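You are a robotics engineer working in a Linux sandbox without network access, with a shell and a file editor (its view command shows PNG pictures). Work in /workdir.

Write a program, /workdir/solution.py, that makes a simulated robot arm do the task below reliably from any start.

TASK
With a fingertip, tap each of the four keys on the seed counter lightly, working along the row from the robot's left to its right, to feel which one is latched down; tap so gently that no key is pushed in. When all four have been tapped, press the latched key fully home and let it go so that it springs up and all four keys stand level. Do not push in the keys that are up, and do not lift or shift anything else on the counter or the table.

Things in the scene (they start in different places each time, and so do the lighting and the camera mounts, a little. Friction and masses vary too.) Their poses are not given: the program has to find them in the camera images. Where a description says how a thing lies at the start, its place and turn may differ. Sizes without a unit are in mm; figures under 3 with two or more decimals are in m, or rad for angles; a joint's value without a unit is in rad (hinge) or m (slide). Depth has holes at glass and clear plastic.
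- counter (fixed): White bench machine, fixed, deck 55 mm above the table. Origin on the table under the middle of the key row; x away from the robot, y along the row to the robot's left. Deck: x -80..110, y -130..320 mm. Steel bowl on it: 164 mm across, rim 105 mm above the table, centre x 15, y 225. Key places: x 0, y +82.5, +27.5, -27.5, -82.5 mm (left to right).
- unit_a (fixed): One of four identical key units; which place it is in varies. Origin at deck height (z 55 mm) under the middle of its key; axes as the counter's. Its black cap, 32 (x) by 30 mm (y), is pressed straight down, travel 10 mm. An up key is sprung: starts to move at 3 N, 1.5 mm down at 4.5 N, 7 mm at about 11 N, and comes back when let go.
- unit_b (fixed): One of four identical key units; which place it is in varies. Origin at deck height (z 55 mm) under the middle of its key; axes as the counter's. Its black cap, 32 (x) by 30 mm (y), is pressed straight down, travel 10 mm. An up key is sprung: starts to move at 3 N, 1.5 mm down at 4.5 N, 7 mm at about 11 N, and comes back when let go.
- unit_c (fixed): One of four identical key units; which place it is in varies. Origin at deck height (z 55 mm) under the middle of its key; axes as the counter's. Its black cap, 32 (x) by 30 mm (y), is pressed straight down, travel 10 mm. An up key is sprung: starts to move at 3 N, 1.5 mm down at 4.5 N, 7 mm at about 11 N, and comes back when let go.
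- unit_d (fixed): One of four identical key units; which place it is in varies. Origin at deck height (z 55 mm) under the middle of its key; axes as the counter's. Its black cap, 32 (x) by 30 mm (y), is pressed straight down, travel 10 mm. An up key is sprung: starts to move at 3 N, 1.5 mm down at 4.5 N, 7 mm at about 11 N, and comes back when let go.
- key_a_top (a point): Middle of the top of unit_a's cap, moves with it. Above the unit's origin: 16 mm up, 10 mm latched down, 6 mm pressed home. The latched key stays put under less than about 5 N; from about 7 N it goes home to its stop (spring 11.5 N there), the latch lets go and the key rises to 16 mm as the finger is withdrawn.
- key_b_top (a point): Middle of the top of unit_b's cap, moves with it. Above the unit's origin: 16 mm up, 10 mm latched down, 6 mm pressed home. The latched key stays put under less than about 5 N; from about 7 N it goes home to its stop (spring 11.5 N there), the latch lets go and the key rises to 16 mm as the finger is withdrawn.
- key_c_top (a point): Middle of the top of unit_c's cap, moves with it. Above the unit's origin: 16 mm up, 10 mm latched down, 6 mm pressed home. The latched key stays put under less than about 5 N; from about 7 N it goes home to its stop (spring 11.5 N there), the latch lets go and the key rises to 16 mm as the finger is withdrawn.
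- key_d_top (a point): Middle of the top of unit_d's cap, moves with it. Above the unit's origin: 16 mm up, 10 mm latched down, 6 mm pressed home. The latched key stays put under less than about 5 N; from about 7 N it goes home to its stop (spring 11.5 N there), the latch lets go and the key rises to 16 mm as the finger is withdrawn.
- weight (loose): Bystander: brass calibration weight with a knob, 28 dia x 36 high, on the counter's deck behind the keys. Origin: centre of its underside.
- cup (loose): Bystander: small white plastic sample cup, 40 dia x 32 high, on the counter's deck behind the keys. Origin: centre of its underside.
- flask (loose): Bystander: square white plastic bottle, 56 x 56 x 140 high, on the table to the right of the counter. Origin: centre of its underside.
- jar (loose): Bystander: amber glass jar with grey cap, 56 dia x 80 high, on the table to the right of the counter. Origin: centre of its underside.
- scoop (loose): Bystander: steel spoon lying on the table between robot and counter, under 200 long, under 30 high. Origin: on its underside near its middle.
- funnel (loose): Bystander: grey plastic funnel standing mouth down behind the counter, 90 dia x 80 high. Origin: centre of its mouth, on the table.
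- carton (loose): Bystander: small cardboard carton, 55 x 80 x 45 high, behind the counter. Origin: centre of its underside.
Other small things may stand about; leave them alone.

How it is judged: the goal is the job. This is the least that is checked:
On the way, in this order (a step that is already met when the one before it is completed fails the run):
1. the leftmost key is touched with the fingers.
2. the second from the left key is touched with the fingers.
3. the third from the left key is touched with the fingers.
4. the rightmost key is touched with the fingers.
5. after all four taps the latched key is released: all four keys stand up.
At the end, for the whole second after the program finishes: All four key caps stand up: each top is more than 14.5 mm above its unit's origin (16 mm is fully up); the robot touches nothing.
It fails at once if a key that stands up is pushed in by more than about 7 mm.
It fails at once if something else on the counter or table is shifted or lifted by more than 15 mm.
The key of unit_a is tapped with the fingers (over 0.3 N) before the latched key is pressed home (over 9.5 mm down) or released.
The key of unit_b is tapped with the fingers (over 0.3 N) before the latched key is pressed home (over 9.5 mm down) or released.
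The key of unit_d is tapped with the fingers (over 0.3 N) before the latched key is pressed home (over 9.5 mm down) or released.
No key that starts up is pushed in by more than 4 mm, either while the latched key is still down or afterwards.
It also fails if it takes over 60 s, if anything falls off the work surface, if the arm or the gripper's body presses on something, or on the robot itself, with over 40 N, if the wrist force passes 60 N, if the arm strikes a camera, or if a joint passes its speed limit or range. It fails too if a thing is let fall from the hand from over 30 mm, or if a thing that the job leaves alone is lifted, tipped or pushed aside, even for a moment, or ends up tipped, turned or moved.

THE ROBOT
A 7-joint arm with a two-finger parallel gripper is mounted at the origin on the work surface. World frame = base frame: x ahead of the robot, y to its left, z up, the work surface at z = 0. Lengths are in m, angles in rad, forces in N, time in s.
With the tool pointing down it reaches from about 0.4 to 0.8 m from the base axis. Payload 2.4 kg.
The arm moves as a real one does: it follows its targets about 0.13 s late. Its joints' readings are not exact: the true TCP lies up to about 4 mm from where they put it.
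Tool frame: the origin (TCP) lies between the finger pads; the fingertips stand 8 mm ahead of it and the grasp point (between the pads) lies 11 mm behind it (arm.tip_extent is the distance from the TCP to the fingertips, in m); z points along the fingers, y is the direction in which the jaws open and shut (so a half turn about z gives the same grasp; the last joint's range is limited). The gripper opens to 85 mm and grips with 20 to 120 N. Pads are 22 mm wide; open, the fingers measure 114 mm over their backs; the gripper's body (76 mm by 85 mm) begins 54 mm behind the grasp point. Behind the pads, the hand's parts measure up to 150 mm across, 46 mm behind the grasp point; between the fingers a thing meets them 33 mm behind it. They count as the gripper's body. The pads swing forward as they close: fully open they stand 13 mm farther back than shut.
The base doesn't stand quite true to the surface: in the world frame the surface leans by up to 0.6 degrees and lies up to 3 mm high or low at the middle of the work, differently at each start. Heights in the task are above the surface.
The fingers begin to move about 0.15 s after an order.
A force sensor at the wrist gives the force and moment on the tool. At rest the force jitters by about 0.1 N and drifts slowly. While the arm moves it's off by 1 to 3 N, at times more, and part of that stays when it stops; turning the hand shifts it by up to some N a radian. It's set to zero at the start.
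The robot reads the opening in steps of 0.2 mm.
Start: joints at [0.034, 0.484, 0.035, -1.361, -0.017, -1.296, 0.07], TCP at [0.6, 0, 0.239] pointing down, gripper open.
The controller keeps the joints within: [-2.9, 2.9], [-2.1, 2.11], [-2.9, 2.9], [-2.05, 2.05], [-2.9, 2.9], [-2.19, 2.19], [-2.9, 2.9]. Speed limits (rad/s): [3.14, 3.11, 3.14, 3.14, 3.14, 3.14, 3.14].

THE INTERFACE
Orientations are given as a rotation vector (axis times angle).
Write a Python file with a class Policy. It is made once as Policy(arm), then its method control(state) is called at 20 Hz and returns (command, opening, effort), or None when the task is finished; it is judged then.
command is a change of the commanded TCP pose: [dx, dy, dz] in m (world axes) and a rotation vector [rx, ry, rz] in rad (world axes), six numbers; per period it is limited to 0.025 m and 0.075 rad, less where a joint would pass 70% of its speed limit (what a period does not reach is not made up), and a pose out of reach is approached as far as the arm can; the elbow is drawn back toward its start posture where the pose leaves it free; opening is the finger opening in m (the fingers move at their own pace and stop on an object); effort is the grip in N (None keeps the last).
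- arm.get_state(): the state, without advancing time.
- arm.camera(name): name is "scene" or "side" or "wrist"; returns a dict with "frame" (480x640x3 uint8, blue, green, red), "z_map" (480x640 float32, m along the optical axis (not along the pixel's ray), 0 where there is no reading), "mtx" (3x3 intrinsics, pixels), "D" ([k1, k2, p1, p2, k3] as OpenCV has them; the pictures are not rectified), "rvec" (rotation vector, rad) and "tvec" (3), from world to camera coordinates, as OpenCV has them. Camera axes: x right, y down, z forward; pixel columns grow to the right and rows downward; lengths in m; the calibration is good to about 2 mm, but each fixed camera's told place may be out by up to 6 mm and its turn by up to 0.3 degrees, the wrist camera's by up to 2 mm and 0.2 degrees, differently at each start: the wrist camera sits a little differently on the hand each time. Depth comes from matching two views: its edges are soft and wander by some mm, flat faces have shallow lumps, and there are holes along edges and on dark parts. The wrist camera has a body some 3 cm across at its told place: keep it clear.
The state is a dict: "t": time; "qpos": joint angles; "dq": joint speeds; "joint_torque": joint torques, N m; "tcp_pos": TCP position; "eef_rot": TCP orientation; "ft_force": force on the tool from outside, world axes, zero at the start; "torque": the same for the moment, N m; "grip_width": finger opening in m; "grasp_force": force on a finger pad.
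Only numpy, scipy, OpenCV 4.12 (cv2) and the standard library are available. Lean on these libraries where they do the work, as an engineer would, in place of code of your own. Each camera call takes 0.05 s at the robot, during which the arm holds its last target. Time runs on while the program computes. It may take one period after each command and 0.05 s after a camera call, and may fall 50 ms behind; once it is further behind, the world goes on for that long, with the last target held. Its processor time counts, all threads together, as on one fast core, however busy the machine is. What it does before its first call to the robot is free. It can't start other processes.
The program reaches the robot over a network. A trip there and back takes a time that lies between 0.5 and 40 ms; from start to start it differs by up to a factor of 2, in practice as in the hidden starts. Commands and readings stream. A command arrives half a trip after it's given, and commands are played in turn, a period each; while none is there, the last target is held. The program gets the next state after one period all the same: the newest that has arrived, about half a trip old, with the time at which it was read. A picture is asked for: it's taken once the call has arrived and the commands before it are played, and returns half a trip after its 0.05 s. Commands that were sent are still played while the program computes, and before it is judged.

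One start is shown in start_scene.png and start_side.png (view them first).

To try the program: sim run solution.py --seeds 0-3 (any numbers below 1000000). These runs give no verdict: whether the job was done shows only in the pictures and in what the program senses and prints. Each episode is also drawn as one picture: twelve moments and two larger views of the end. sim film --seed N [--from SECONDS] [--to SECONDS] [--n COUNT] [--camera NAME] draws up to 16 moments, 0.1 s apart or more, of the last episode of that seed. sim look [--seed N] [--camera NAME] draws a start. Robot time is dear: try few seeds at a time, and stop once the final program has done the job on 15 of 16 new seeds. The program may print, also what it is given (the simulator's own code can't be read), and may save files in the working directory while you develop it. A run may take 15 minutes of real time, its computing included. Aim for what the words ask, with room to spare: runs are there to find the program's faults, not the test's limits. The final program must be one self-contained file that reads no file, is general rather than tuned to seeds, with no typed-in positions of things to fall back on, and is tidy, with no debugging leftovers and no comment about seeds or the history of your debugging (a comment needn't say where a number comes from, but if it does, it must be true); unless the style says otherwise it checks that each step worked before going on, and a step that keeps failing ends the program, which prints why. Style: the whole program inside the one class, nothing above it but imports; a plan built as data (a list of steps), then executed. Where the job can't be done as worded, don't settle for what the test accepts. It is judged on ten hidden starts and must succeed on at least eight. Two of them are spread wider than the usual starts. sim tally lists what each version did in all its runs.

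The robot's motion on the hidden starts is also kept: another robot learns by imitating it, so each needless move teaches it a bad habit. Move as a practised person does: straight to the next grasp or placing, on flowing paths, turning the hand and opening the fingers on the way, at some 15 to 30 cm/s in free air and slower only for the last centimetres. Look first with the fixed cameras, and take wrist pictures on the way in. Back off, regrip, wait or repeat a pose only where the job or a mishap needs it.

View /workdir/start_scene.png

View /workdir/start_side.png

```bash
cd /workdir; ls -la; sim --help; sim run --help; sim look --help; sim film --help; python3 -V
```

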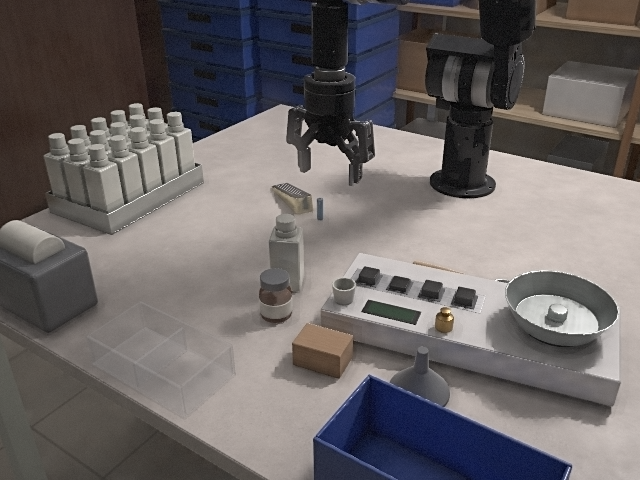

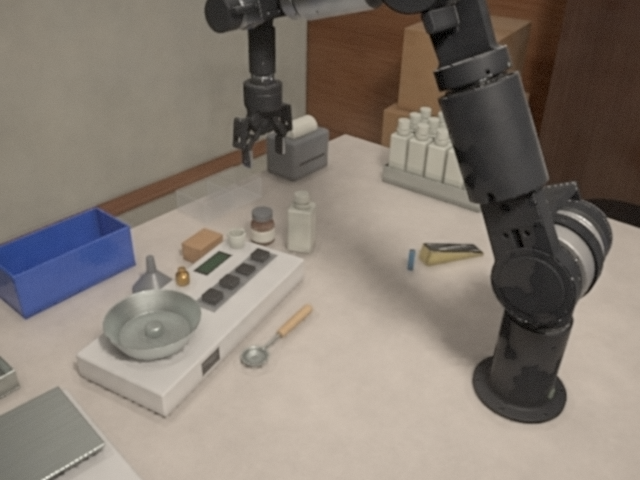

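```text
total 796
drwxr-xr-x  3 agent agent   4096 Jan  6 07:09 .
drwxr-xr-x 23 root  root    4096 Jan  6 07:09 ..
drwxr-xr-x  2 agent agent   4096 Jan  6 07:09 pics
-rw-r--r--  1 agent agent 428414 Jan  1  1970 start_scene.png
-rw-r--r--  1 agent agent 372548 Jan  1  1970 start_side.png
usage: sim [-h] {run,look,film,tally} ...

positional arguments:
  {run,look,film,tally}

options:
  -h, --help            show this help message and exit
usage: sim run [-h] [--seeds SEEDS] [--film] program

positional arguments:
  program

options:
  -h, --help     show this help message and exit
  --seeds SEEDS
  --film
usage: sim look [-h] [--seed SEED] [--camera CAMERA]

options:
  -h, --help       show this help message and exit
  --seed SEED
  --camera CAMERA
usage: sim film [-h] [--seed SEED] [--from START] [--to STOP] [--n N]
                [--camera CAMERA]

options:
  -h, --help       show this help message and exit
  --seed SEED
  --from START
  --to STOP
  --n N
  --camera CAMERA
Python 3.13.15
```

```bash
cd /workdir; mkdir -p data; cat > grab.py <<'E'
import numpy as np, pickle, time, os
class Policy:
    def __init__(s, arm):
        s.arm=arm
        d={n:arm.camera(n) for n in ("scene","side","wrist")}
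        d['state']=arm.get_state()
        k=len(os.listdir('data'))
        pickle.dump(d,open(f'data/g{k}.pkl','wb'))
        print(d['state'], arm.tip_extent, [a for a in dir(arm) if a[0]!='_'])
        import cv2
        for n in ("scene","side","wrist"):
            c=d[n]; R=cv2.Rodrigues(np.array(c['rvec']))[0]; print(n,-R.T@c['tvec'],R[2],c['mtx'].ravel(),c['D'])
    def control(s, st): return None
E
sim run grab.py --seeds 0-5; ls data pics
```

```text
seed 0: ran (1.55 s, 0.05 s of it while the program computed)
  peaks (forces smoothed over 0.04 s; joint_speed as a share of its limit): {'wrist_N': 0.01, 'joint_speed': 0.0}
  printed:
    {'t': 0.1917, 'qpos': array([ 0.03371326,  0.48450691,  0.03537039, -1.36102071, -0.01701059,
           -1.29650298,  0.07010136]), 'dq': array([-0.00091371, -0.0005498 , -0.00073054,  0.00256132, -0.00260313,
            0.00038122, -0.00088115]), 'joint_torque': array([-2.01305086e-01, -3.90341768e+01, -1.60356175e+00,  1.66195806e+01,
           -6.17668065e-01,  5.58567913e-03,  1.76489940e-03]), 'tcp_pos': array([5.99967724e-01, 8.46649025e-05, 2.39241658e-01]), 'eef_rot': array([-3.14150486e+00, -2.10237115e-04,  2.33070391e-04]), 'ft_force': array([0.02427768, 0.01838851, 0.00865391]), 'torque': array([ 0.00291504,  0.00064507, -0.00036575]), 'grasp_force': 0.0, 'grip_width': 0.08536} 0.008 ['PlanningError', 'camera', 'get_state', 'tip_extent']
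    scene [1.35212342 0.49630806 0.69663694] [-0.70401163 -0.4828399  -0.52080059] [628.74585237   0.         317.41549232   0.         628.74585237
     228.52333141   0.           0.           1.        ] [0.00311617 0.         0.         0.         0.        ]
    side [-0.19292708  0.80832368  0.73843307] [ 0.53051476 -0.68280282 -0.50232898] [602.87663777   0.         319.19254535   0.         602.87663777
     230.32837051   0.           0.           1.        ] [-0.05913926  0.          0.          0.          0.        ]
    wrist [ 0.67204387 -0.01599552  0.37406193] [-2.82118596e-01 -7.44777831e-04 -9.59379249e-01] [476.95409837   0.         327.40421361   0.         476.95409837
     244.56311559   0.           0.           1.        ] [-0.09970096  0.          0.          0.          0.        ]
seed 1: ran (1.51 s)
  peaks (forces smoothed over 0.04 s; joint_speed as a share of its limit): {'wrist_N': 0.01, 'joint_speed': 0.0}
  printed:
    {'t': 0.2, 'qpos': array([ 0.03370411,  0.48450512,  0.03536565, -1.3610213 , -0.0170096 ,
           -1.29650556,  0.07010076]), 'dq': array([ 0.00056867, -0.00045909,  0.00014863, -0.00070732, -0.0008821 ,
            0.00248675,  0.00086476]), 'joint_torque': array([-3.89477009e-02, -3.87610353e+01, -1.50595668e+00,  1.66950227e+01,
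           -6.03527595e-01,  2.20234246e-02,  1.62465958e-03]), 'tcp_pos': array([5.99966390e-01, 7.68127691e-05, 2.39242670e-01]), 'eef_rot': array([-3.14150627e+00, -1.89816692e-04,  2.35221530e-04]), 'ft_force': array([-0.04218722, -0.03487988, -0.08388742]), 'torque': array([-0.00148022, -0.00244481,  0.00260721]), 'grasp_force': 0.0, 'grip_width': 0.08536} 0.008 ['PlanningError', 'camera', 'get_state', 'tip_extent']
    scene [1.36015941 0.47911756 0.6449582 ] [-0.72610001 -0.47312244 -0.4989328 ] [628.74585237   0.         317.41549232   0.         628.74585237
     228.52333141   0.           0.           1.        ] [0.00311617 0.         0.         0.         0.        ]
    side [-0.1872951   0.82715793  0.75017004] [ 0.52181981 -0.68496835 -0.50845103] [602.87663777   0.         319.19254535   0.         602.87663777
     230.32837051   0.           0.           1.        ] [-0.05913926  0.          0.          0.          0.        ]
    wrist [ 0.67204279 -0.01600596  0.37406427] [-2.82121573e-01 -7.44576769e-04 -9.59378374e-01] [476.95409837   0.         327.40421361   0.         476.95409837
     244.56311559   0.           0.           1.        ] [-0.09970096  0.          0.          0.          0.        ]
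seed 2: ran (1.52 s)
  peaks (forces smoothed over 0.04 s; joint_speed as a share of its limit): {'wrist_N': 0.01, 'joint_speed': 0.0}
  printed:
    {'t': 0.2167, 'qpos': array([ 0.03371486,  0.48450419,  0.03537213, -1.36186388, -0.0170106 ,
           -1.29650152,  0.07010148]), 'dq': array([ 6.54614309e-04, -8.30370334e-04, -4.41247852e-04,  6.30096073e-05,
            7.47912832e-04,  2.65140803e-03, -1.27616779e-03]), 'joint_torque': array([-2.32647563e-01, -3.91135788e+01, -1.63219350e+00,  1.42379331e+01,
           -6.41421596e-01, -5.70312221e-03, -1.79587959e-02]), 'tcp_pos': array([5.99618090e-01, 6.92470644e-05, 2.38913275e-01]), 'eef_rot': array([-3.14155821e+00, -2.36735871e-04,  1.54800164e-03]), 'ft_force': array([-0.0240017 ,  0.01744613,  0.01448369]), 'torque': array([8.61303076e-04, 5.12494021e-05, 6.10745001e-03]), 'grasp_force': 0.0, 'grip_width': 0.08536} 0.008 ['PlanningError', 'camera', 'get_state', 'tip_extent']
    scene [1.3701111  0.50162193 0.68164951] [-0.7003333  -0.49544993 -0.51387025] [628.74585237   0.         317.41549232   0.         628.74585237
     228.52333141   0.           0.           1.        ] [0.00311617 0.         0.         0.         0.        ]
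    side [-0.19856276  0.82534536  0.77133447] [ 0.5298504  -0.67743913 -0.51023013] [602.87663777   0.         319.19254535   0.         602.87663777
     230.32837051   0.           0.           1.        ] [-0.05913926  0.          0.          0.          0.        ]
    wrist [ 0.67180718 -0.01600272  0.37367928] [-2.82917104e-01 -8.00990812e-04 -9.59144030e-01] [476.95409837   0.         327.40421361   0.         476.95409837
     244.56311559   0.           0.           1.        ] [-0.09970096  0.          0.          0.          0.        ]
seed 3: ran (1.52 s)
  peaks (forces smoothed over 0.04 s; joint_speed as a share of its limit): {'wrist_N': 0.01, 'joint_speed': 0.0}
  printed:
    {'t': 0.2167, 'qpos': array([ 0.03370144,  0.48450288,  0.03537227, -1.36101879, -0.01701239,
           -1.29648765,  0.07009842]), 'dq': array([-0.00166098,  0.00097606,  0.00023747,  0.0004232 , -0.00147385,
            0.0001417 ,  0.00017438]), 'joint_torque': array([-7.00189287e-03, -3.93772810e+01, -1.60607079e+00,  1.65630548e+01,
           -6.07480609e-01, -5.27453153e-02, -1.05848569e-02]), 'tcp_pos': array([5.99973506e-01, 7.84459475e-05, 2.39244823e-01]), 'eef_rot': array([-3.14150438e+00, -1.99616728e-04,  1.99572528e-04]), 'ft_force': array([-0.03119257,  0.05368927,  0.0361123 ]), 'torque': array([ 0.0015933 , -0.00576286, -0.00159413]), 'grasp_force': 0.0, 'grip_width': 0.08536} 0.008 ['PlanningError', 'camera', 'get_state', 'tip_extent']
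    scene [1.36376753 0.48893142 0.68573069] [-0.70040982 -0.48783606 -0.52100102] [628.74585237   0.         317.41549232   0.         628.74585237
     228.52333141   0.           0.           1.        ] [0.00311617 0.         0.         0.         0.        ]
    side [-0.22073094  0.83417924  0.72443166] [ 0.53504155 -0.69976905 -0.47334324] [602.87663777   0.         319.19254535   0.         602.87663777
     230.32837051   0.           0.           1.        ] [-0.05913926  0.          0.          0.          0.        ]
    wrist [ 0.67204486 -0.01600384  0.3740652 ] [-2.82107012e-01 -7.42084742e-04 -9.59382657e-01] [476.95409837   0.         327.40421361   0.         476.95409837
     244.56311559   0.           0.           1.        ] [-0.09970096  0.          0.          0.          0.        ]
seed 4: ran (1.5 s)
  peaks (forces smoothed over 0.04 s; joint_speed as a share of its limit): {'wrist_N': 0.01, 'joint_speed': 0.0}
  printed:
    {'t': 0.1917, 'qpos': array([ 0.03369913,  0.48551087,  0.03536627, -1.36186208, -0.0170145 ,
           -1.29650728,  0.0701004 ]), 'dq': array([-1.94690888e-04,  1.17358135e-03,  3.60832892e-05, -5.52702666e-04,
            2.32222732e-03, -2.46010196e-05,  1.22175159e-03]), 'joint_torque': array([ 2.78102049e-02, -3.47331844e+01, -1.49620637e+00,  1.42796250e+01,
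           -6.18233757e-01, -2.99615663e-03, -1.37820447e-02]), 'tcp_pos': array([5.99587671e-01, 5.44001025e-05, 2.38311149e-01]), 'eef_rot': array([ 3.14158454e+00,  2.07141685e-04, -3.13406189e-03]), 'ft_force': array([-0.01865915, -0.018311  ,  0.01111586]), 'torque': array([0.0130362 , 0.00376641, 0.00644327]), 'grasp_force': 0.0, 'grip_width': 0.08536} 0.008 ['PlanningError', 'camera', 'get_state', 'tip_extent']
    scene [1.37207818 0.51716972 0.67435047] [-0.72272962 -0.48544541 -0.49193969] [628.74585237   0.         317.41549232   0.         628.74585237
     228.52333141   0.           0.           1.        ] [0.00311617 0.         0.         0.         0.        ]
    side [-0.17336778  0.80095154  0.76498881] [ 0.504821   -0.68909422 -0.51990856] [602.87663777   0.         319.19254535   0.         602.87663777
     230.32837051   0.           0.           1.        ] [-0.05913926  0.          0.          0.          0.        ]
    wrist [ 0.67191483 -0.01601461  0.3730039 ] [-2.83883277e-01 -8.32630134e-04 -9.58858484e-01] [476.95409837   0.         327.40421361   0.         476.95409837
     244.56311559   0.           0.           1.        ] [-0.09970096  0.          0.          0.          0.        ]
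seed 5: ran (1.5 s)
  peaks (forces smoothed over 0.04 s; joint_speed as a share of its limit): {'wrist_N': 0.01, 'joint_speed': 0.0}
  printed:
    {'t': 0.1917, 'qpos': array([ 0.0337207 ,  0.48551839,  0.03537284, -1.36101917, -0.01700631,
           -1.29650403,  0.07009924]), 'dq': array([ 0.00084602, -0.00151297, -0.00014986,  0.00129478,  0.00190545,
           -0.00122201, -0.00012972]), 'joint_torque': array([-2.96451881e-01, -3.49214274e+01, -1.66395165e+00,  1.66399930e+01,
           -6.48146592e-01, -7.60895103e-03, -4.63033316e-03]), 'tcp_pos': array([5.99939109e-01, 9.07579360e-05, 2.38635465e-01]), 'eef_rot': array([-3.14153308e+00, -2.26731103e-04,  1.82071752e-03]), 'ft_force': array([ 0.11788422, -0.01117298,  0.04296842]), 'torque': array([ 0.00478523, -0.00533012, -0.0088126 ]), 'grasp_force': 0.0, 'grip_width': 0.08536} 0.008 ['PlanningError', 'camera', 'get_state', 'tip_extent']
    scene [1.35845602 0.48214114 0.68062904] [-0.70585021 -0.49173573 -0.50987396] [628.74585237   0.         317.41549232   0.         628.74585237
     228.52333141   0.           0.           1.        ] [0.00311617 0.         0.         0.         0.        ]
    side [-0.21032038  0.81696024  0.75758373] [ 0.53524579 -0.68338588 -0.49648332] [602.87663777   0.         319.19254535   0.         602.87663777
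     230.32837051   0.           0.           1.        ] [-0.05913926  0.          0.          0.          0.        ]
    wrist [ 0.67214992 -0.01598583  0.37338686] [-2.83085333e-01 -7.78126910e-04 -9.59094411e-01] [476.95409837   0.         327.40421361   0.         476.95409837
     244.56311559   0.           0.           1.        ] [-0.09970096  0.          0.          0.          0.        ]
6 run
data:
g0.pkl
g1.pkl
g2.pkl
g3.pkl
g4.pkl
g5.pkl

pics:
```

```bash
cd /workdir; cat > v.py <<'E'
import pickle,cv2,numpy as np
rows=[]
for k in range(6):
    d=pickle.load(open(f'data/g{k}.pkl','rb'))
    z=d['wrist']['z_map']; zc=cv2.applyColorMap(np.clip((z-.25)/.17*255,0,255).astype('u1'),cv2.COLORMAP_TURBO); zc[z==0]=0
    rows.append(np.hstack([d['scene']['frame'],d['wrist']['frame'],zc]))
cv2.imwrite('a.png',np.vstack(rows[:3]));cv2.imwrite('b.png',np.vstack(rows[3:]))
E
python3 v.py
```

View /workdir/a.png

View /workdir/b.png

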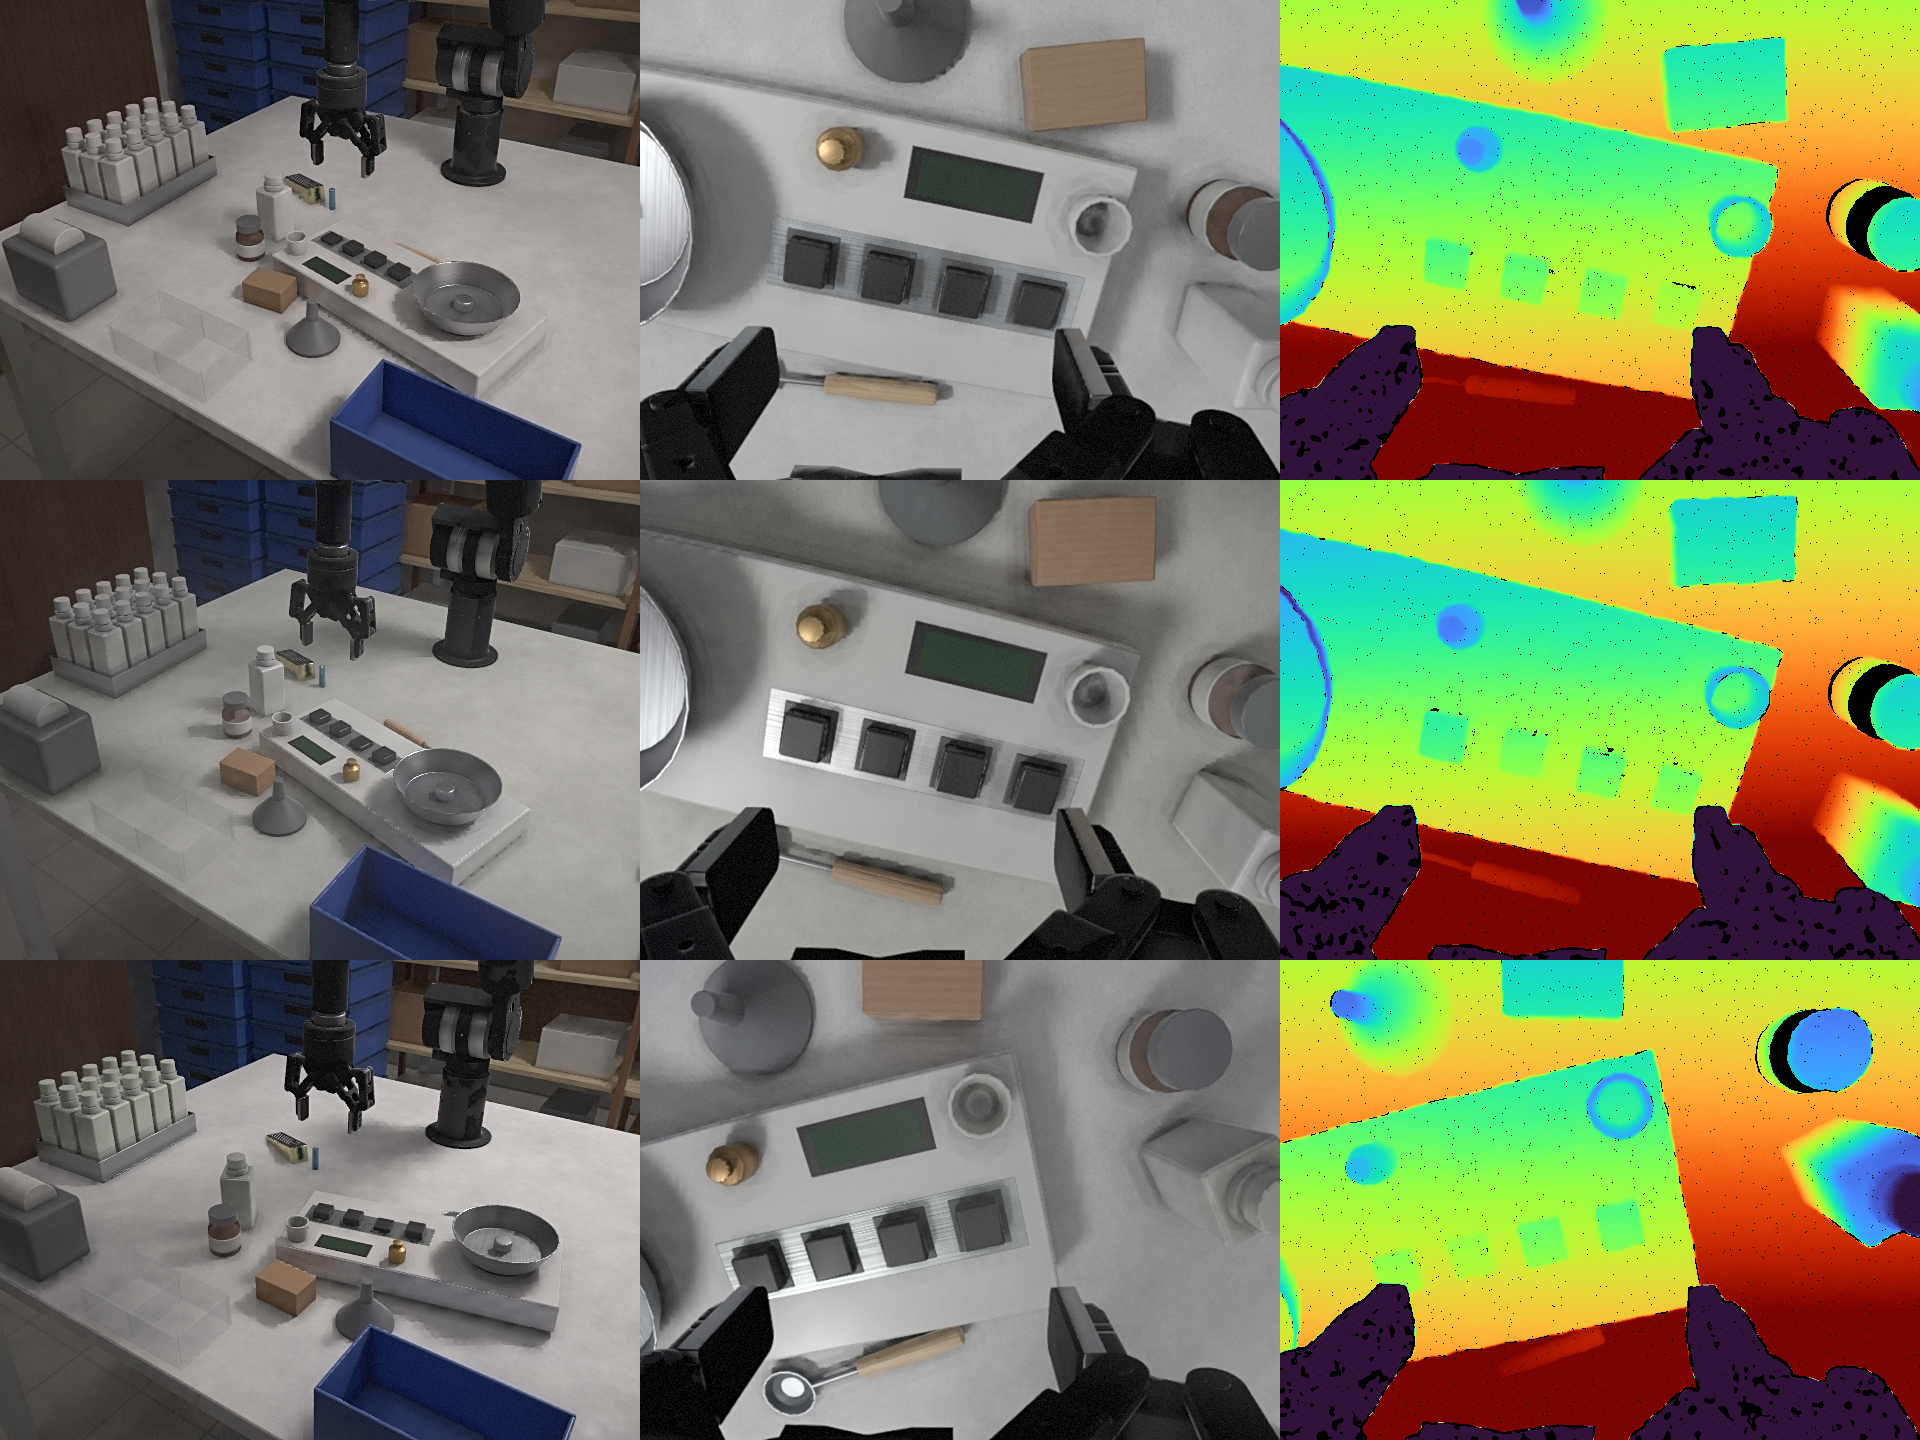

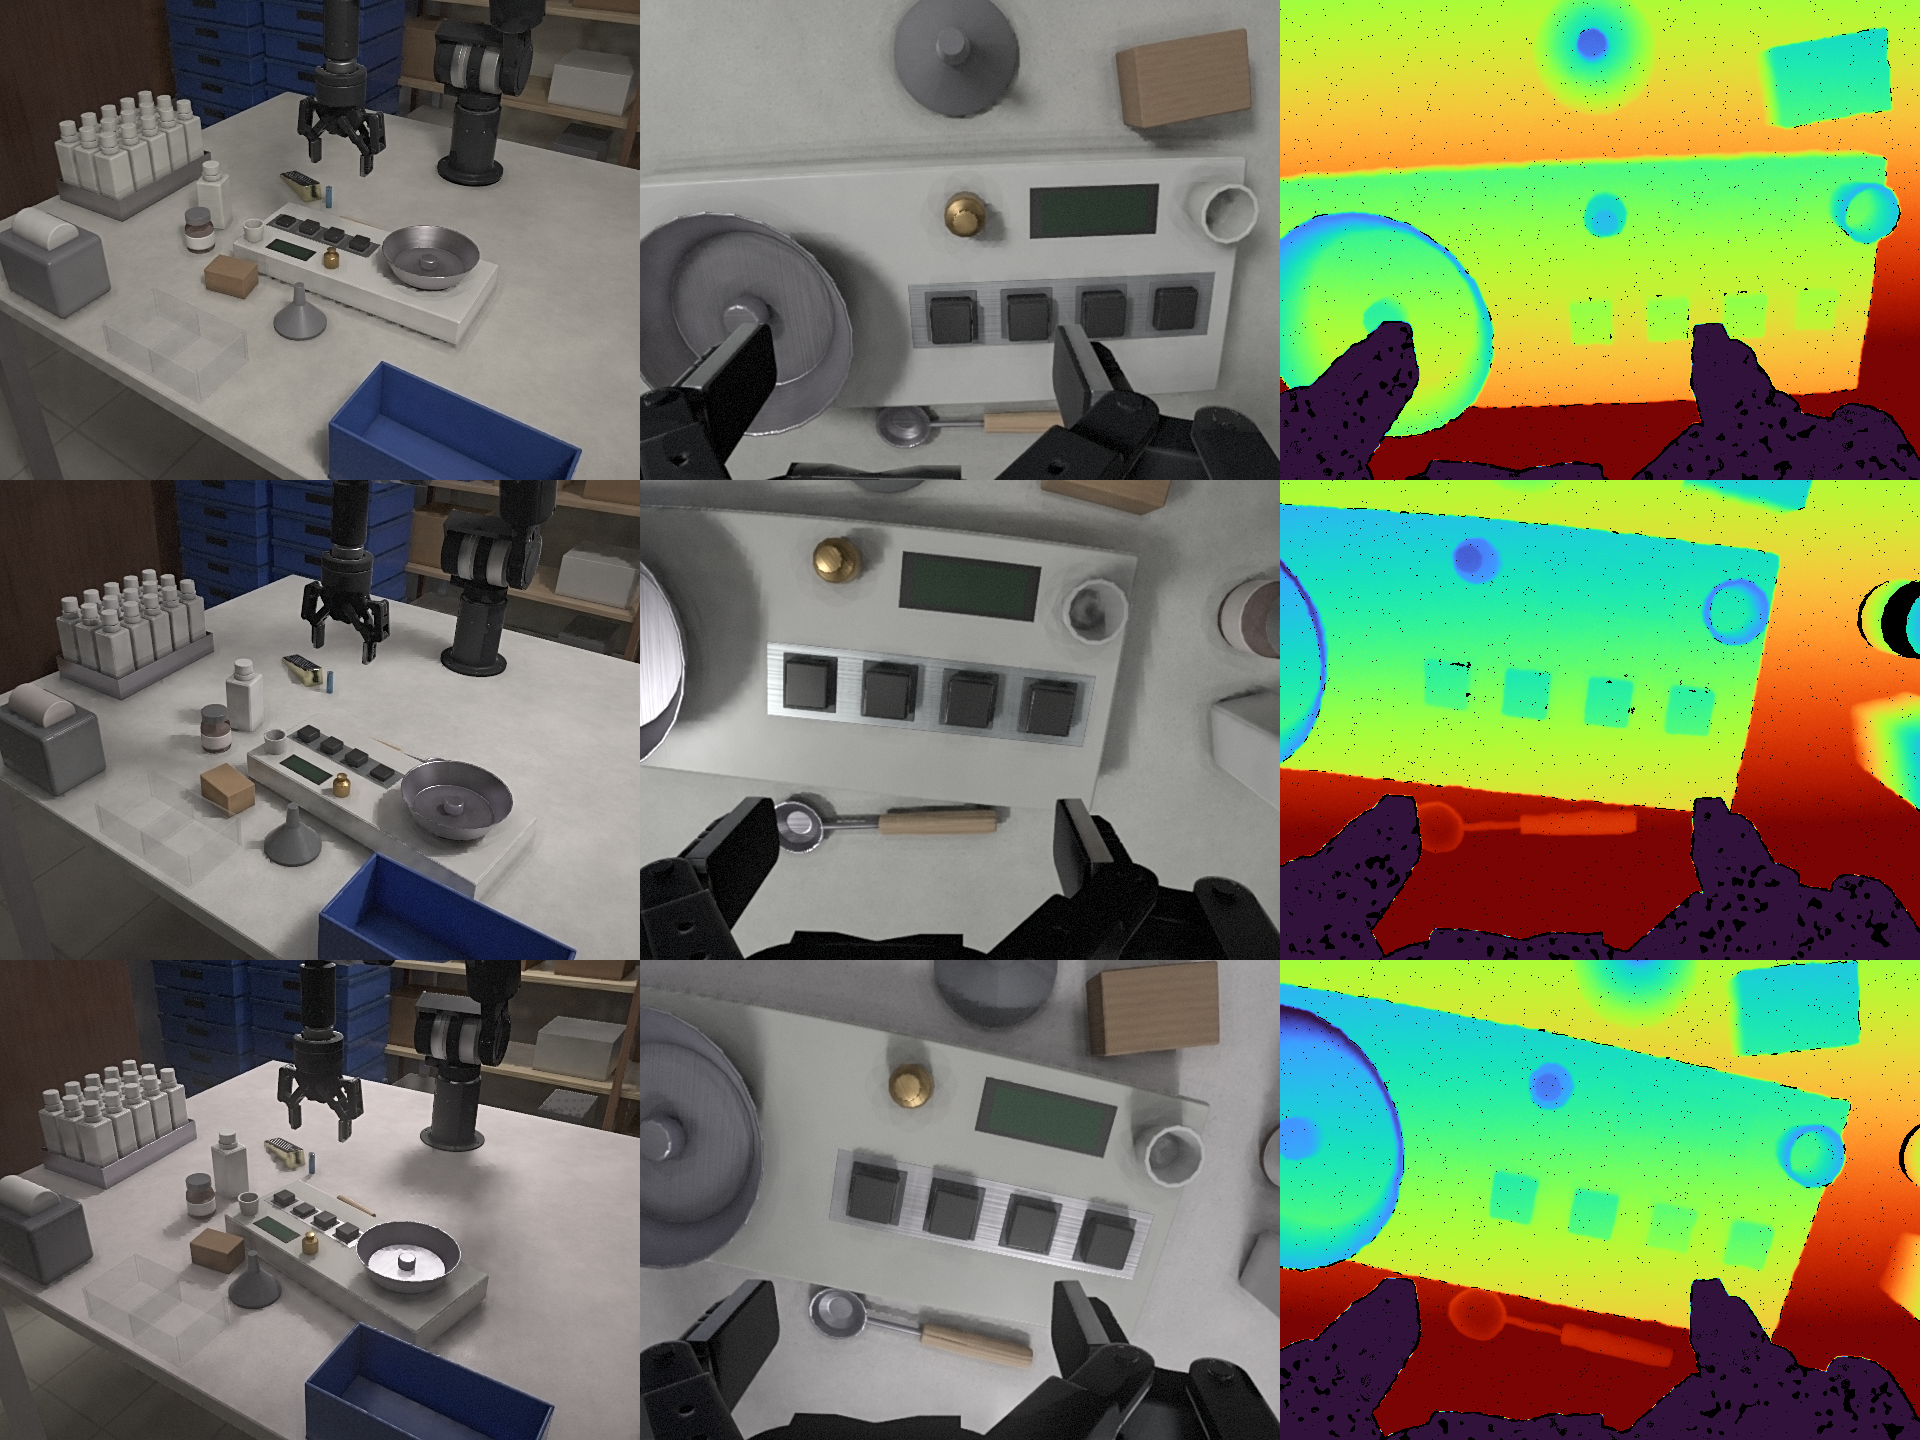

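```bash
cd /workdir; cat > v.py <<'E'
import pickle,cv2,numpy as np
def cloud(c):
    z=c['z_map']; v,u=np.nonzero(z>0)
    n=cv2.undistortPoints(np.c_[u,v].astype('f4')[:,None],c['mtx'],np.array(c['D']))[:,0]
    P=np.c_[n,np.ones(len(n))]*z[v,u][:,None]
    R=cv2.Rodrigues(np.array(c['rvec']))[0]
    return (P-c['tvec'])@R, c['frame'][v,u]
if __name__=='__main__':
  rows=[]
  for k in range(0,6,2):
    d=pickle.load(open(f'data/g{k}.pkl','rb'))
    r=[];r2=[]
    for n in ('scene','side','wrist'):
        P,C=cloud(d[n]); o=np.argsort(P[:,2]);P=P[o];C=C[o]
        i=((.76-P[:,0])/.002).astype(int);j=((.3-P[:,1])/.002).astype(int);m=(i>=0)&(i<150)&(j>=0)&(j<300)&(P[:,2]<.17)
        H=np.zeros((150,300));H[i[m],j[m]]=P[m,2];I=np.zeros((150,300,3),'u1');I[i[m],j[m]]=C[m]
        r.append(cv2.applyColorMap(np.clip((H-.045)/.04*255,0,255).astype('u1'),cv2.COLORMAP_TURBO));r2.append(I)
    rows+= [np.hstack(r),np.hstack(r2)]
  cv2.imwrite('a.png',cv2.resize(np.vstack(rows),None,fx=2,fy=2,interpolation=0))
E
python3 v.py
```

View /workdir/a.png

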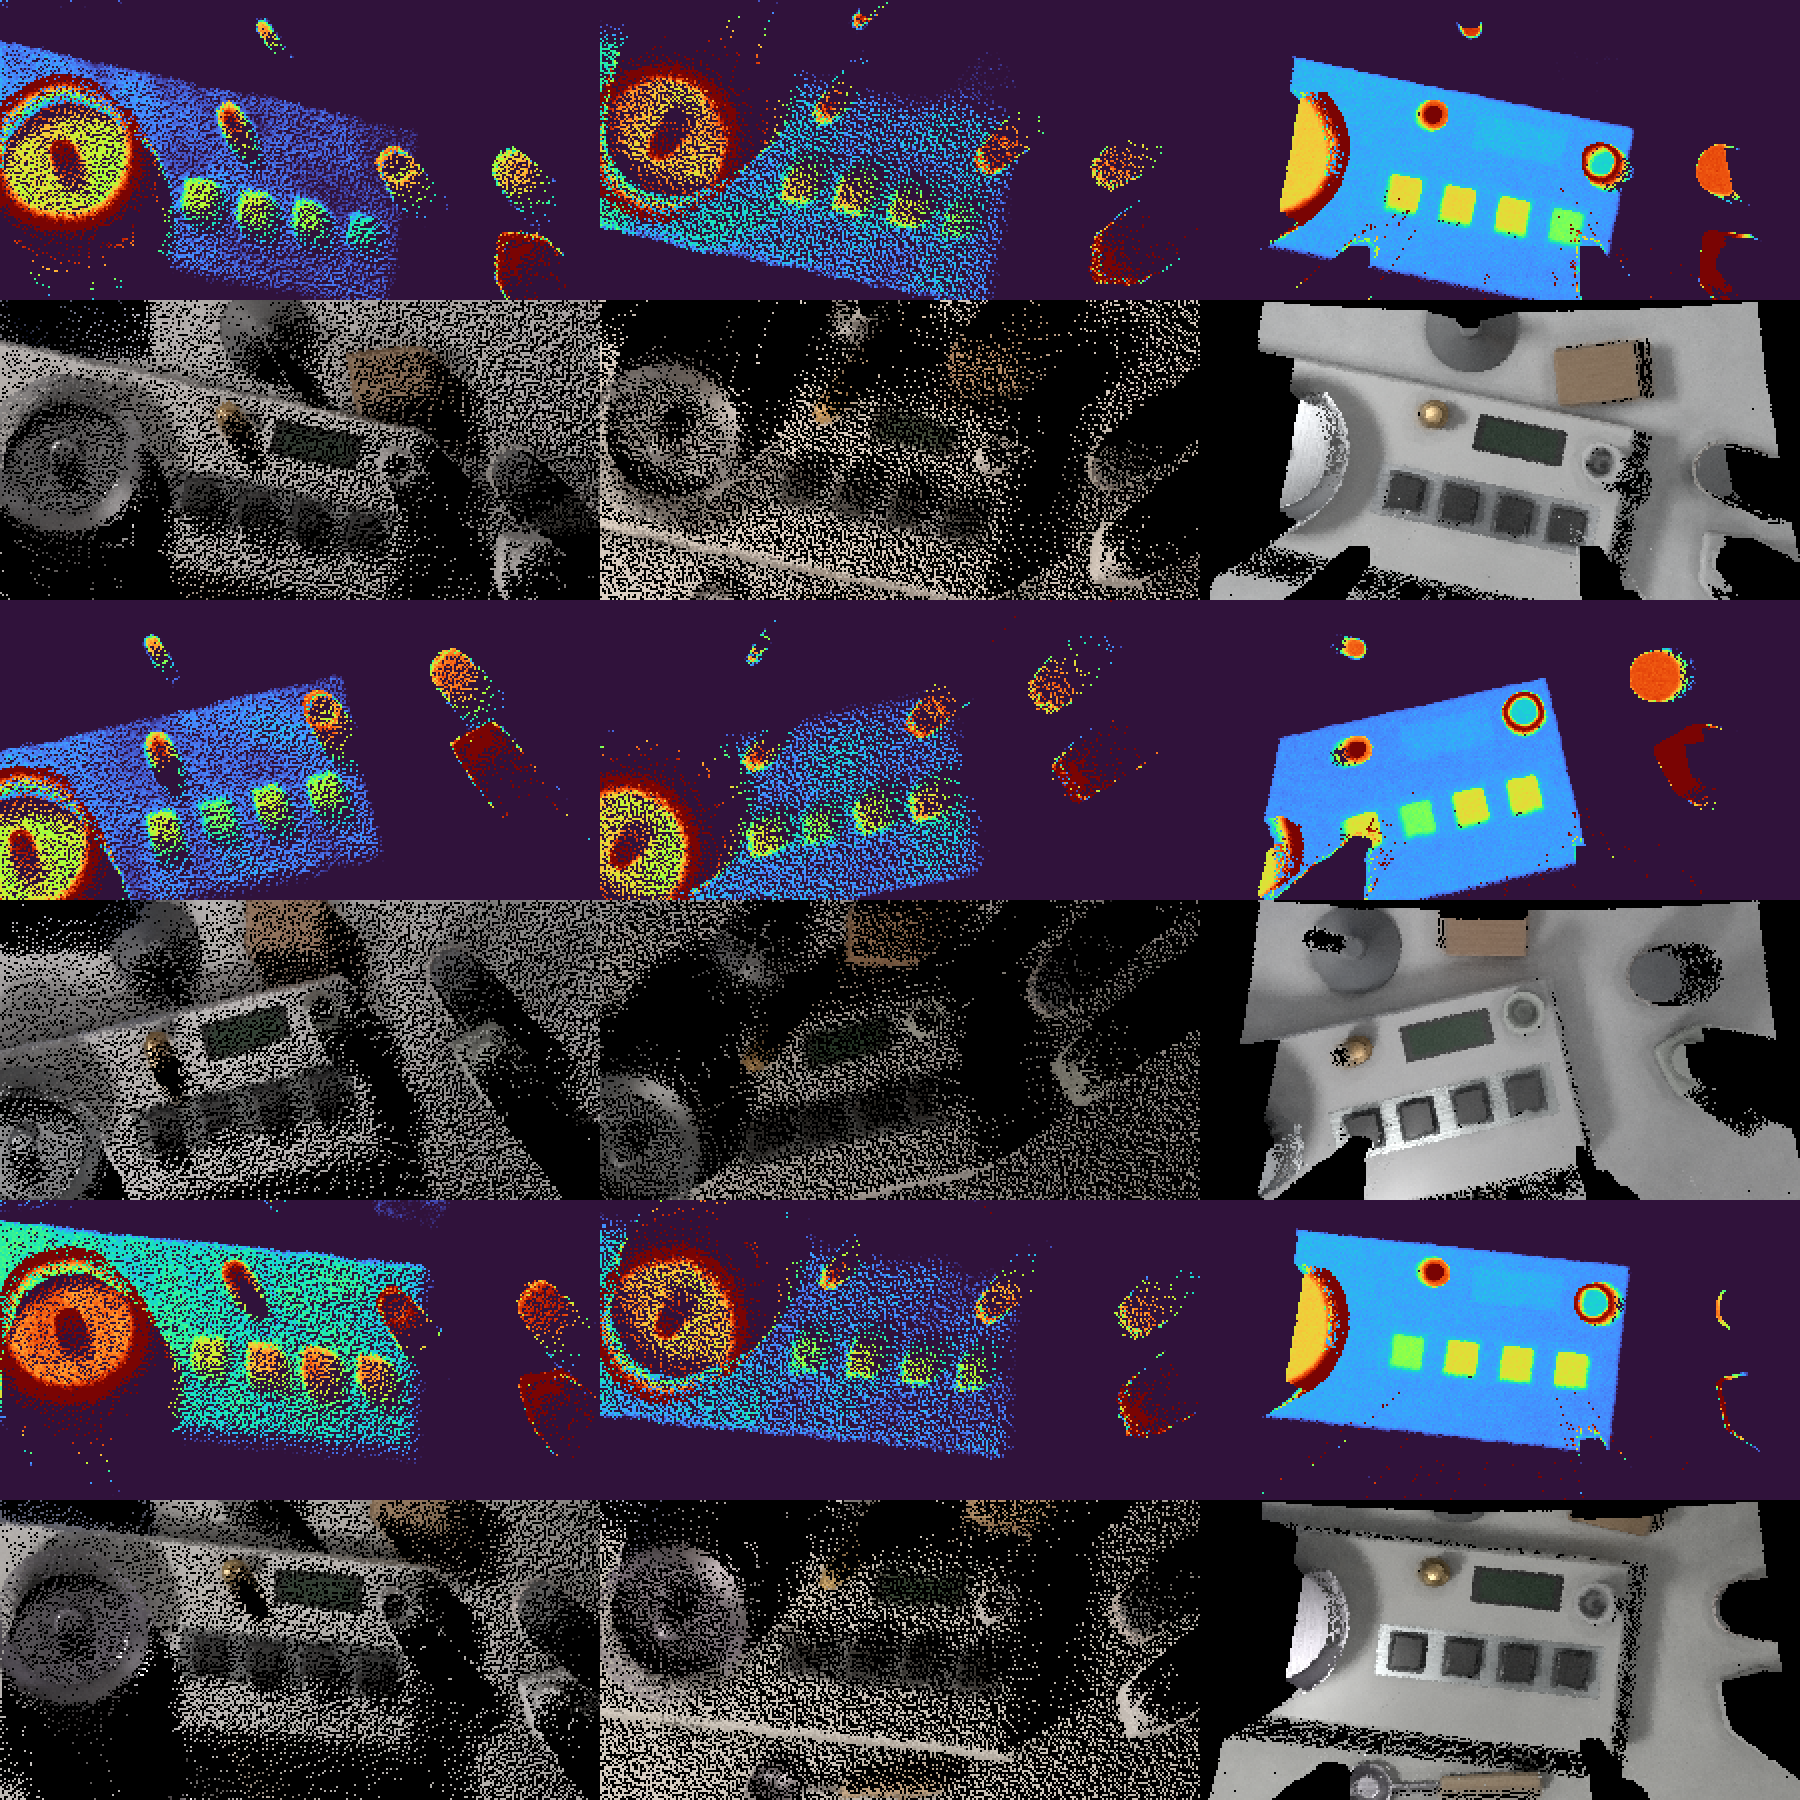

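```bash
cd /workdir; cat > solution.py <<'E'
import cv2
import numpy as np
from scipy.interpolate import BPoly
from scipy.spatial.transform import Rotation


class Policy:
    DT = 0.05
    UP = np.array([0.0, 0.0, 1.0])
    KEY_Y = np.array([0.0825, 0.0275, -0.0275, -0.0825])
    CAP = np.array([0.032, 0.030])
    DECK = 0.055
    KEY_UP = 0.016

    def __init__(self, arm):
        self.arm = arm
        self.state = arm.get_state()
        self.pos = np.array(self.state["tcp_pos"], float)
        self.turn = 0.0
        self.seen = np.full(4, np.nan)
        self.run = self.execute()

    def control(self, state):
        self.state = state
        return next(self.run, None)

    @staticmethod
    def cloud(shot, stride):
        depth = shot["z_map"][::stride, ::stride]
        v, u = np.nonzero(depth > 0)
        pixels = (np.c_[u, v] * stride).astype(np.float32)[:, None]
        rays = cv2.undistortPoints(pixels, np.asarray(shot["mtx"]), np.asarray(shot["D"]))[:, 0]
        points = np.c_[rays, np.ones(len(rays))] * depth[v, u][:, None]
        return (points - np.ravel(shot["tvec"])) @ Rotation.from_rotvec(np.ravel(shot["rvec"])).as_matrix()

    @staticmethod
    def axes(yaw):
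        return np.array([[np.cos(yaw), -np.sin(yaw)], [np.sin(yaw), np.cos(yaw)]])

    def key_xy(self, key):
        return self.centre + self.axes(self.yaw)[:, 1] * self.KEY_Y[key]

    def height_map(self, points, corner, shape, cell):
        index = np.floor((points[:, :2] - corner) / cell).astype(int)
        keep = ((index >= 0) & (index < shape)).all(1) & (points[:, 2] < 0.16)
        flat = np.ravel_multi_index(index[keep].T, shape)
        z = np.clip(points[keep, 2] - self.DECK, -0.015, 0.030)
        total, count = (cv2.GaussianBlur(np.bincount(flat, w, np.prod(shape)).reshape(shape), (0, 0), 0.8)
                        for w in (z, np.ones(len(z))))
        return (total / (count + 0.02)).astype(np.float32)

    def match_row(self, shots):
        cell, corner, shape, half = 0.004, np.array([0.2, -0.6]), (200, 300), 34
        maps = [self.height_map(self.cloud(s, 1), corner, shape, cell) for s in shots]
        grid = np.stack(np.mgrid[-half:half + 1, -half:half + 1], -1) * cell
        best = (-1.0, None, None)
        for yaw in np.radians(np.arange(-60, 61, 4)):
            x, y = np.moveaxis(grid @ self.axes(yaw), -1, 0)
            caps = (abs(x) < self.CAP[0] / 2) & (abs(y[..., None] - self.KEY_Y).min(-1) < self.CAP[1] / 2)
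            mask = (abs(x) < 0.036) & (abs(y) < 0.118)
            score = np.mean([self.correlate(m, caps, mask) for m in maps], 0)
            at = np.unravel_index(score.argmax(), score.shape)
            if score[at] > best[0]:
                best = (score[at], corner + (np.array(at) + half + 0.5) * cell, yaw)
        return best

    @staticmethod
    def correlate(image, caps, mask):
        mask = mask.astype(np.float32)
        pattern = (caps - caps[mask > 0].mean()).astype(np.float32) * mask
        n = mask.sum()
        cross = cv2.matchTemplate(image, pattern / n, cv2.TM_CCORR)
        mean = cv2.matchTemplate(image, mask / n, cv2.TM_CCORR)
        square = cv2.matchTemplate(image * image, mask / n, cv2.TM_CCORR)
        return cross / np.sqrt((square - mean ** 2 + 0.002 ** 2) * (pattern ** 2).sum() / n)

    def measure_caps(self, shot):
        points = self.cloud(shot, 2)
        local = (points[:, :2] - self.centre) @ self.axes(self.yaw)
        near = (abs(local) < [0.05, 0.125]).all(1) & (abs(points[:, 2] - self.DECK - 0.005) < 0.025)
        local, z = local[near], points[near, 2]
        if len(z) < 500:
            return {}
        design = np.c_[local, np.ones(len(z))]
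        plane = np.array([0, 0, np.percentile(z, 35)])
        for band in (0.003, 0.0015):
            flat = abs(z - design @ plane) < band
            plane = np.linalg.lstsq(design[flat], z[flat], rcond=None)[0]
        rise = z - design @ plane
        caps = {}
        for key, y in enumerate(self.KEY_Y):
            middle = np.array([0.0, y])
            for reach in (0.027, 0.022, 0.020):
                on = (abs(local - middle) < reach).all(1) & (rise > 0.006) & (rise < 0.021)
                if on.sum() < 60:
                    break
                height = np.median(rise[on])
                on &= abs(rise - height) < 0.002
                if on.sum() < 60:
                    break
                low, high = np.percentile(local[on], [3, 97], axis=0)
                middle = (low + high) / 2
            else:
                whole = (abs(high - low - 0.9 * self.CAP) < 0.003).all()
                caps[key] = dict(xy=self.centre + self.axes(self.yaw) @ middle, rise=height,
                                 top=np.median(z[on]), whole=whole, size=high-low)
        return caps

    def execute(self):
        yield
E
cat > t.py <<'E'
import pickle,numpy as np,time,glob
from solution import Policy
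np.set_printoptions(precision=1,suppress=True,linewidth=200)
for f in sorted(glob.glob('data/g*.pkl')):
    d=pickle.load(open(f,'rb')); p=Policy.__new__(Policy)
    for n in ('scene','side'): s,c,y=p.match_row([d[n]]); print(n,round(s,2),c*1e3,np.degrees(y))
    t=time.process_time(); s,p.centre,p.yaw=p.match_row([d['scene'],d['side']]); t1=time.process_time()
    caps=p.measure_caps(d['wrist']);t2=time.process_time()
    print(f,round(s,2),p.centre*1e3,np.degrees(p.yaw),t1-t,t2-t1)
    for k,c in caps.items(): print('  ',k,c['xy']*1e3,(c['xy']-p.key_xy(k))*1e3,np.array([c['rise'],c['top']])*1e3,c['whole'],c['size']*1e3)
E
OMP_NUM_THREADS=1 python3 t.py
```

```text
scene 0.67 [542.  18.] -12.000000000000002
side 0.68 [558.  18.] -12.000000000000002
data/g0.pkl 0.55 [550.  18.] -12.000000000000002 0.18774701199999994 0.015118986000000056
   0 [567.6  94.7] [ 0.4 -4. ] [15.3 68.5] True [28.4 26.2]
   1 [556.6  41.1] [ 0.9 -3.8] [15.5 68.5] True [28.9 26.6]
   2 [545.6 -12.5] [ 1.3 -3.6] [15.2 68. ] True [28.3 26.5]
   3 [533.9 -65.6] [ 1.1 -2.9] [ 9.7 62.1] True [28.8 26.3]
scene 0.66 [542.  14.] -12.000000000000002
side 0.69 [550.  14.] -16.0
data/g1.pkl 0.64 [546.  14.] -16.0 0.18878745200000002 0.014496045999999874
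   0 [574.   94.8] [5.2 1.5] [15.4 72.6] True [29.  26.6]
   1 [561.  42.] [7.4 1.5] [ 9.7 66.3] True [28.9 26.9]
   2 [548.  -11.3] [9.6 1.2] [15.5 71.9] True [28.2 26.6]
   3 [535.3 -63.9] [12.   1.4] [15.4 71.5] True [28.1 25.7]
scene 0.74 [546.  54.] 12.000000000000002
side 0.67 [542.  50.] 12.000000000000002
data/g2.pkl 0.68 [542.  50.] 12.000000000000002 0.18332033099999978 0.014077545000000136
   0 [531.4 135.3] [6.5 4.6] [15.1 67.5] True [26.1 27.1]
   1 [541.6  81.5] [5.3 4.6] [ 9.6 61.9] True [28.5 26.7]
   2 [554.5  28.7] [6.8 5.6] [15.4 67.8] True [28.3 26.7]
   3 [566.2 -24.5] [7.1 6.2] [15.4 67.8] True [28.6 26.2]
scene 0.69 [522. -90.] 4.0
side 0.6 [522. -90.] 4.0
data/g3.pkl 0.65 [522. -90.] 4.0 0.18048969000000015 0.01427948499999987
   0 [523.8  -4.7] [7.6 3. ] [15.3 67.8] True [28.7 26.1]
   1 [525.9 -58.9] [5.8 3.7] [15.4 67.8] True [29.1 25.7]
   2 [ 528.2 -113.8] [4.3 3.6] [15.3 67.7] True [28.7 26.8]
   3 [ 530.8 -168.3] [3. 4.] [ 9.5 61.7] True [28.6 26.9]
scene 0.71 [594.   6.] -8.0
side 0.7 [598.   6.] -4.0
data/g4.pkl 0.68 [598.   6.] -8.0 0.1851028910000001 0.015038195999999893
   0 [608.2  92.4] [-1.3  4.7] [ 9.7 62.6] True [28.3 26.8]
   1 [602.6  37.5] [0.8 4.3] [15.3 68. ] True [28.2 26.2]
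   2 [596.7 -16.5] [2.6 4.7] [15.4 67.7] True [28.5 26.2]
   3 [590.8 -70.9] [4.2 4.8] [15.4 67.3] True [28.8 26.6]
scene 0.66 [562. -38.] -12.000000000000002
side 0.7 [566. -34.] -12.000000000000002
data/g5.pkl 0.67 [566. -34.] -12.000000000000002 0.18447812099999972 0.01486181600000025
   0 [586.4  46.6] [ 3.2 -0.1] [15.3 69.9] True [27.9 25.8]
   1 [575.4  -6.6] [3.7 0.5] [15.4 70.3] True [27.8 26.3]
   2 [563.9 -60.1] [3.6 0.8] [ 9.6 64.5] True [28.5 26.4]
   3 [ 553.3 -113.1] [4.5 1.6] [15.3 70.7] True [27.9 26.4]
```

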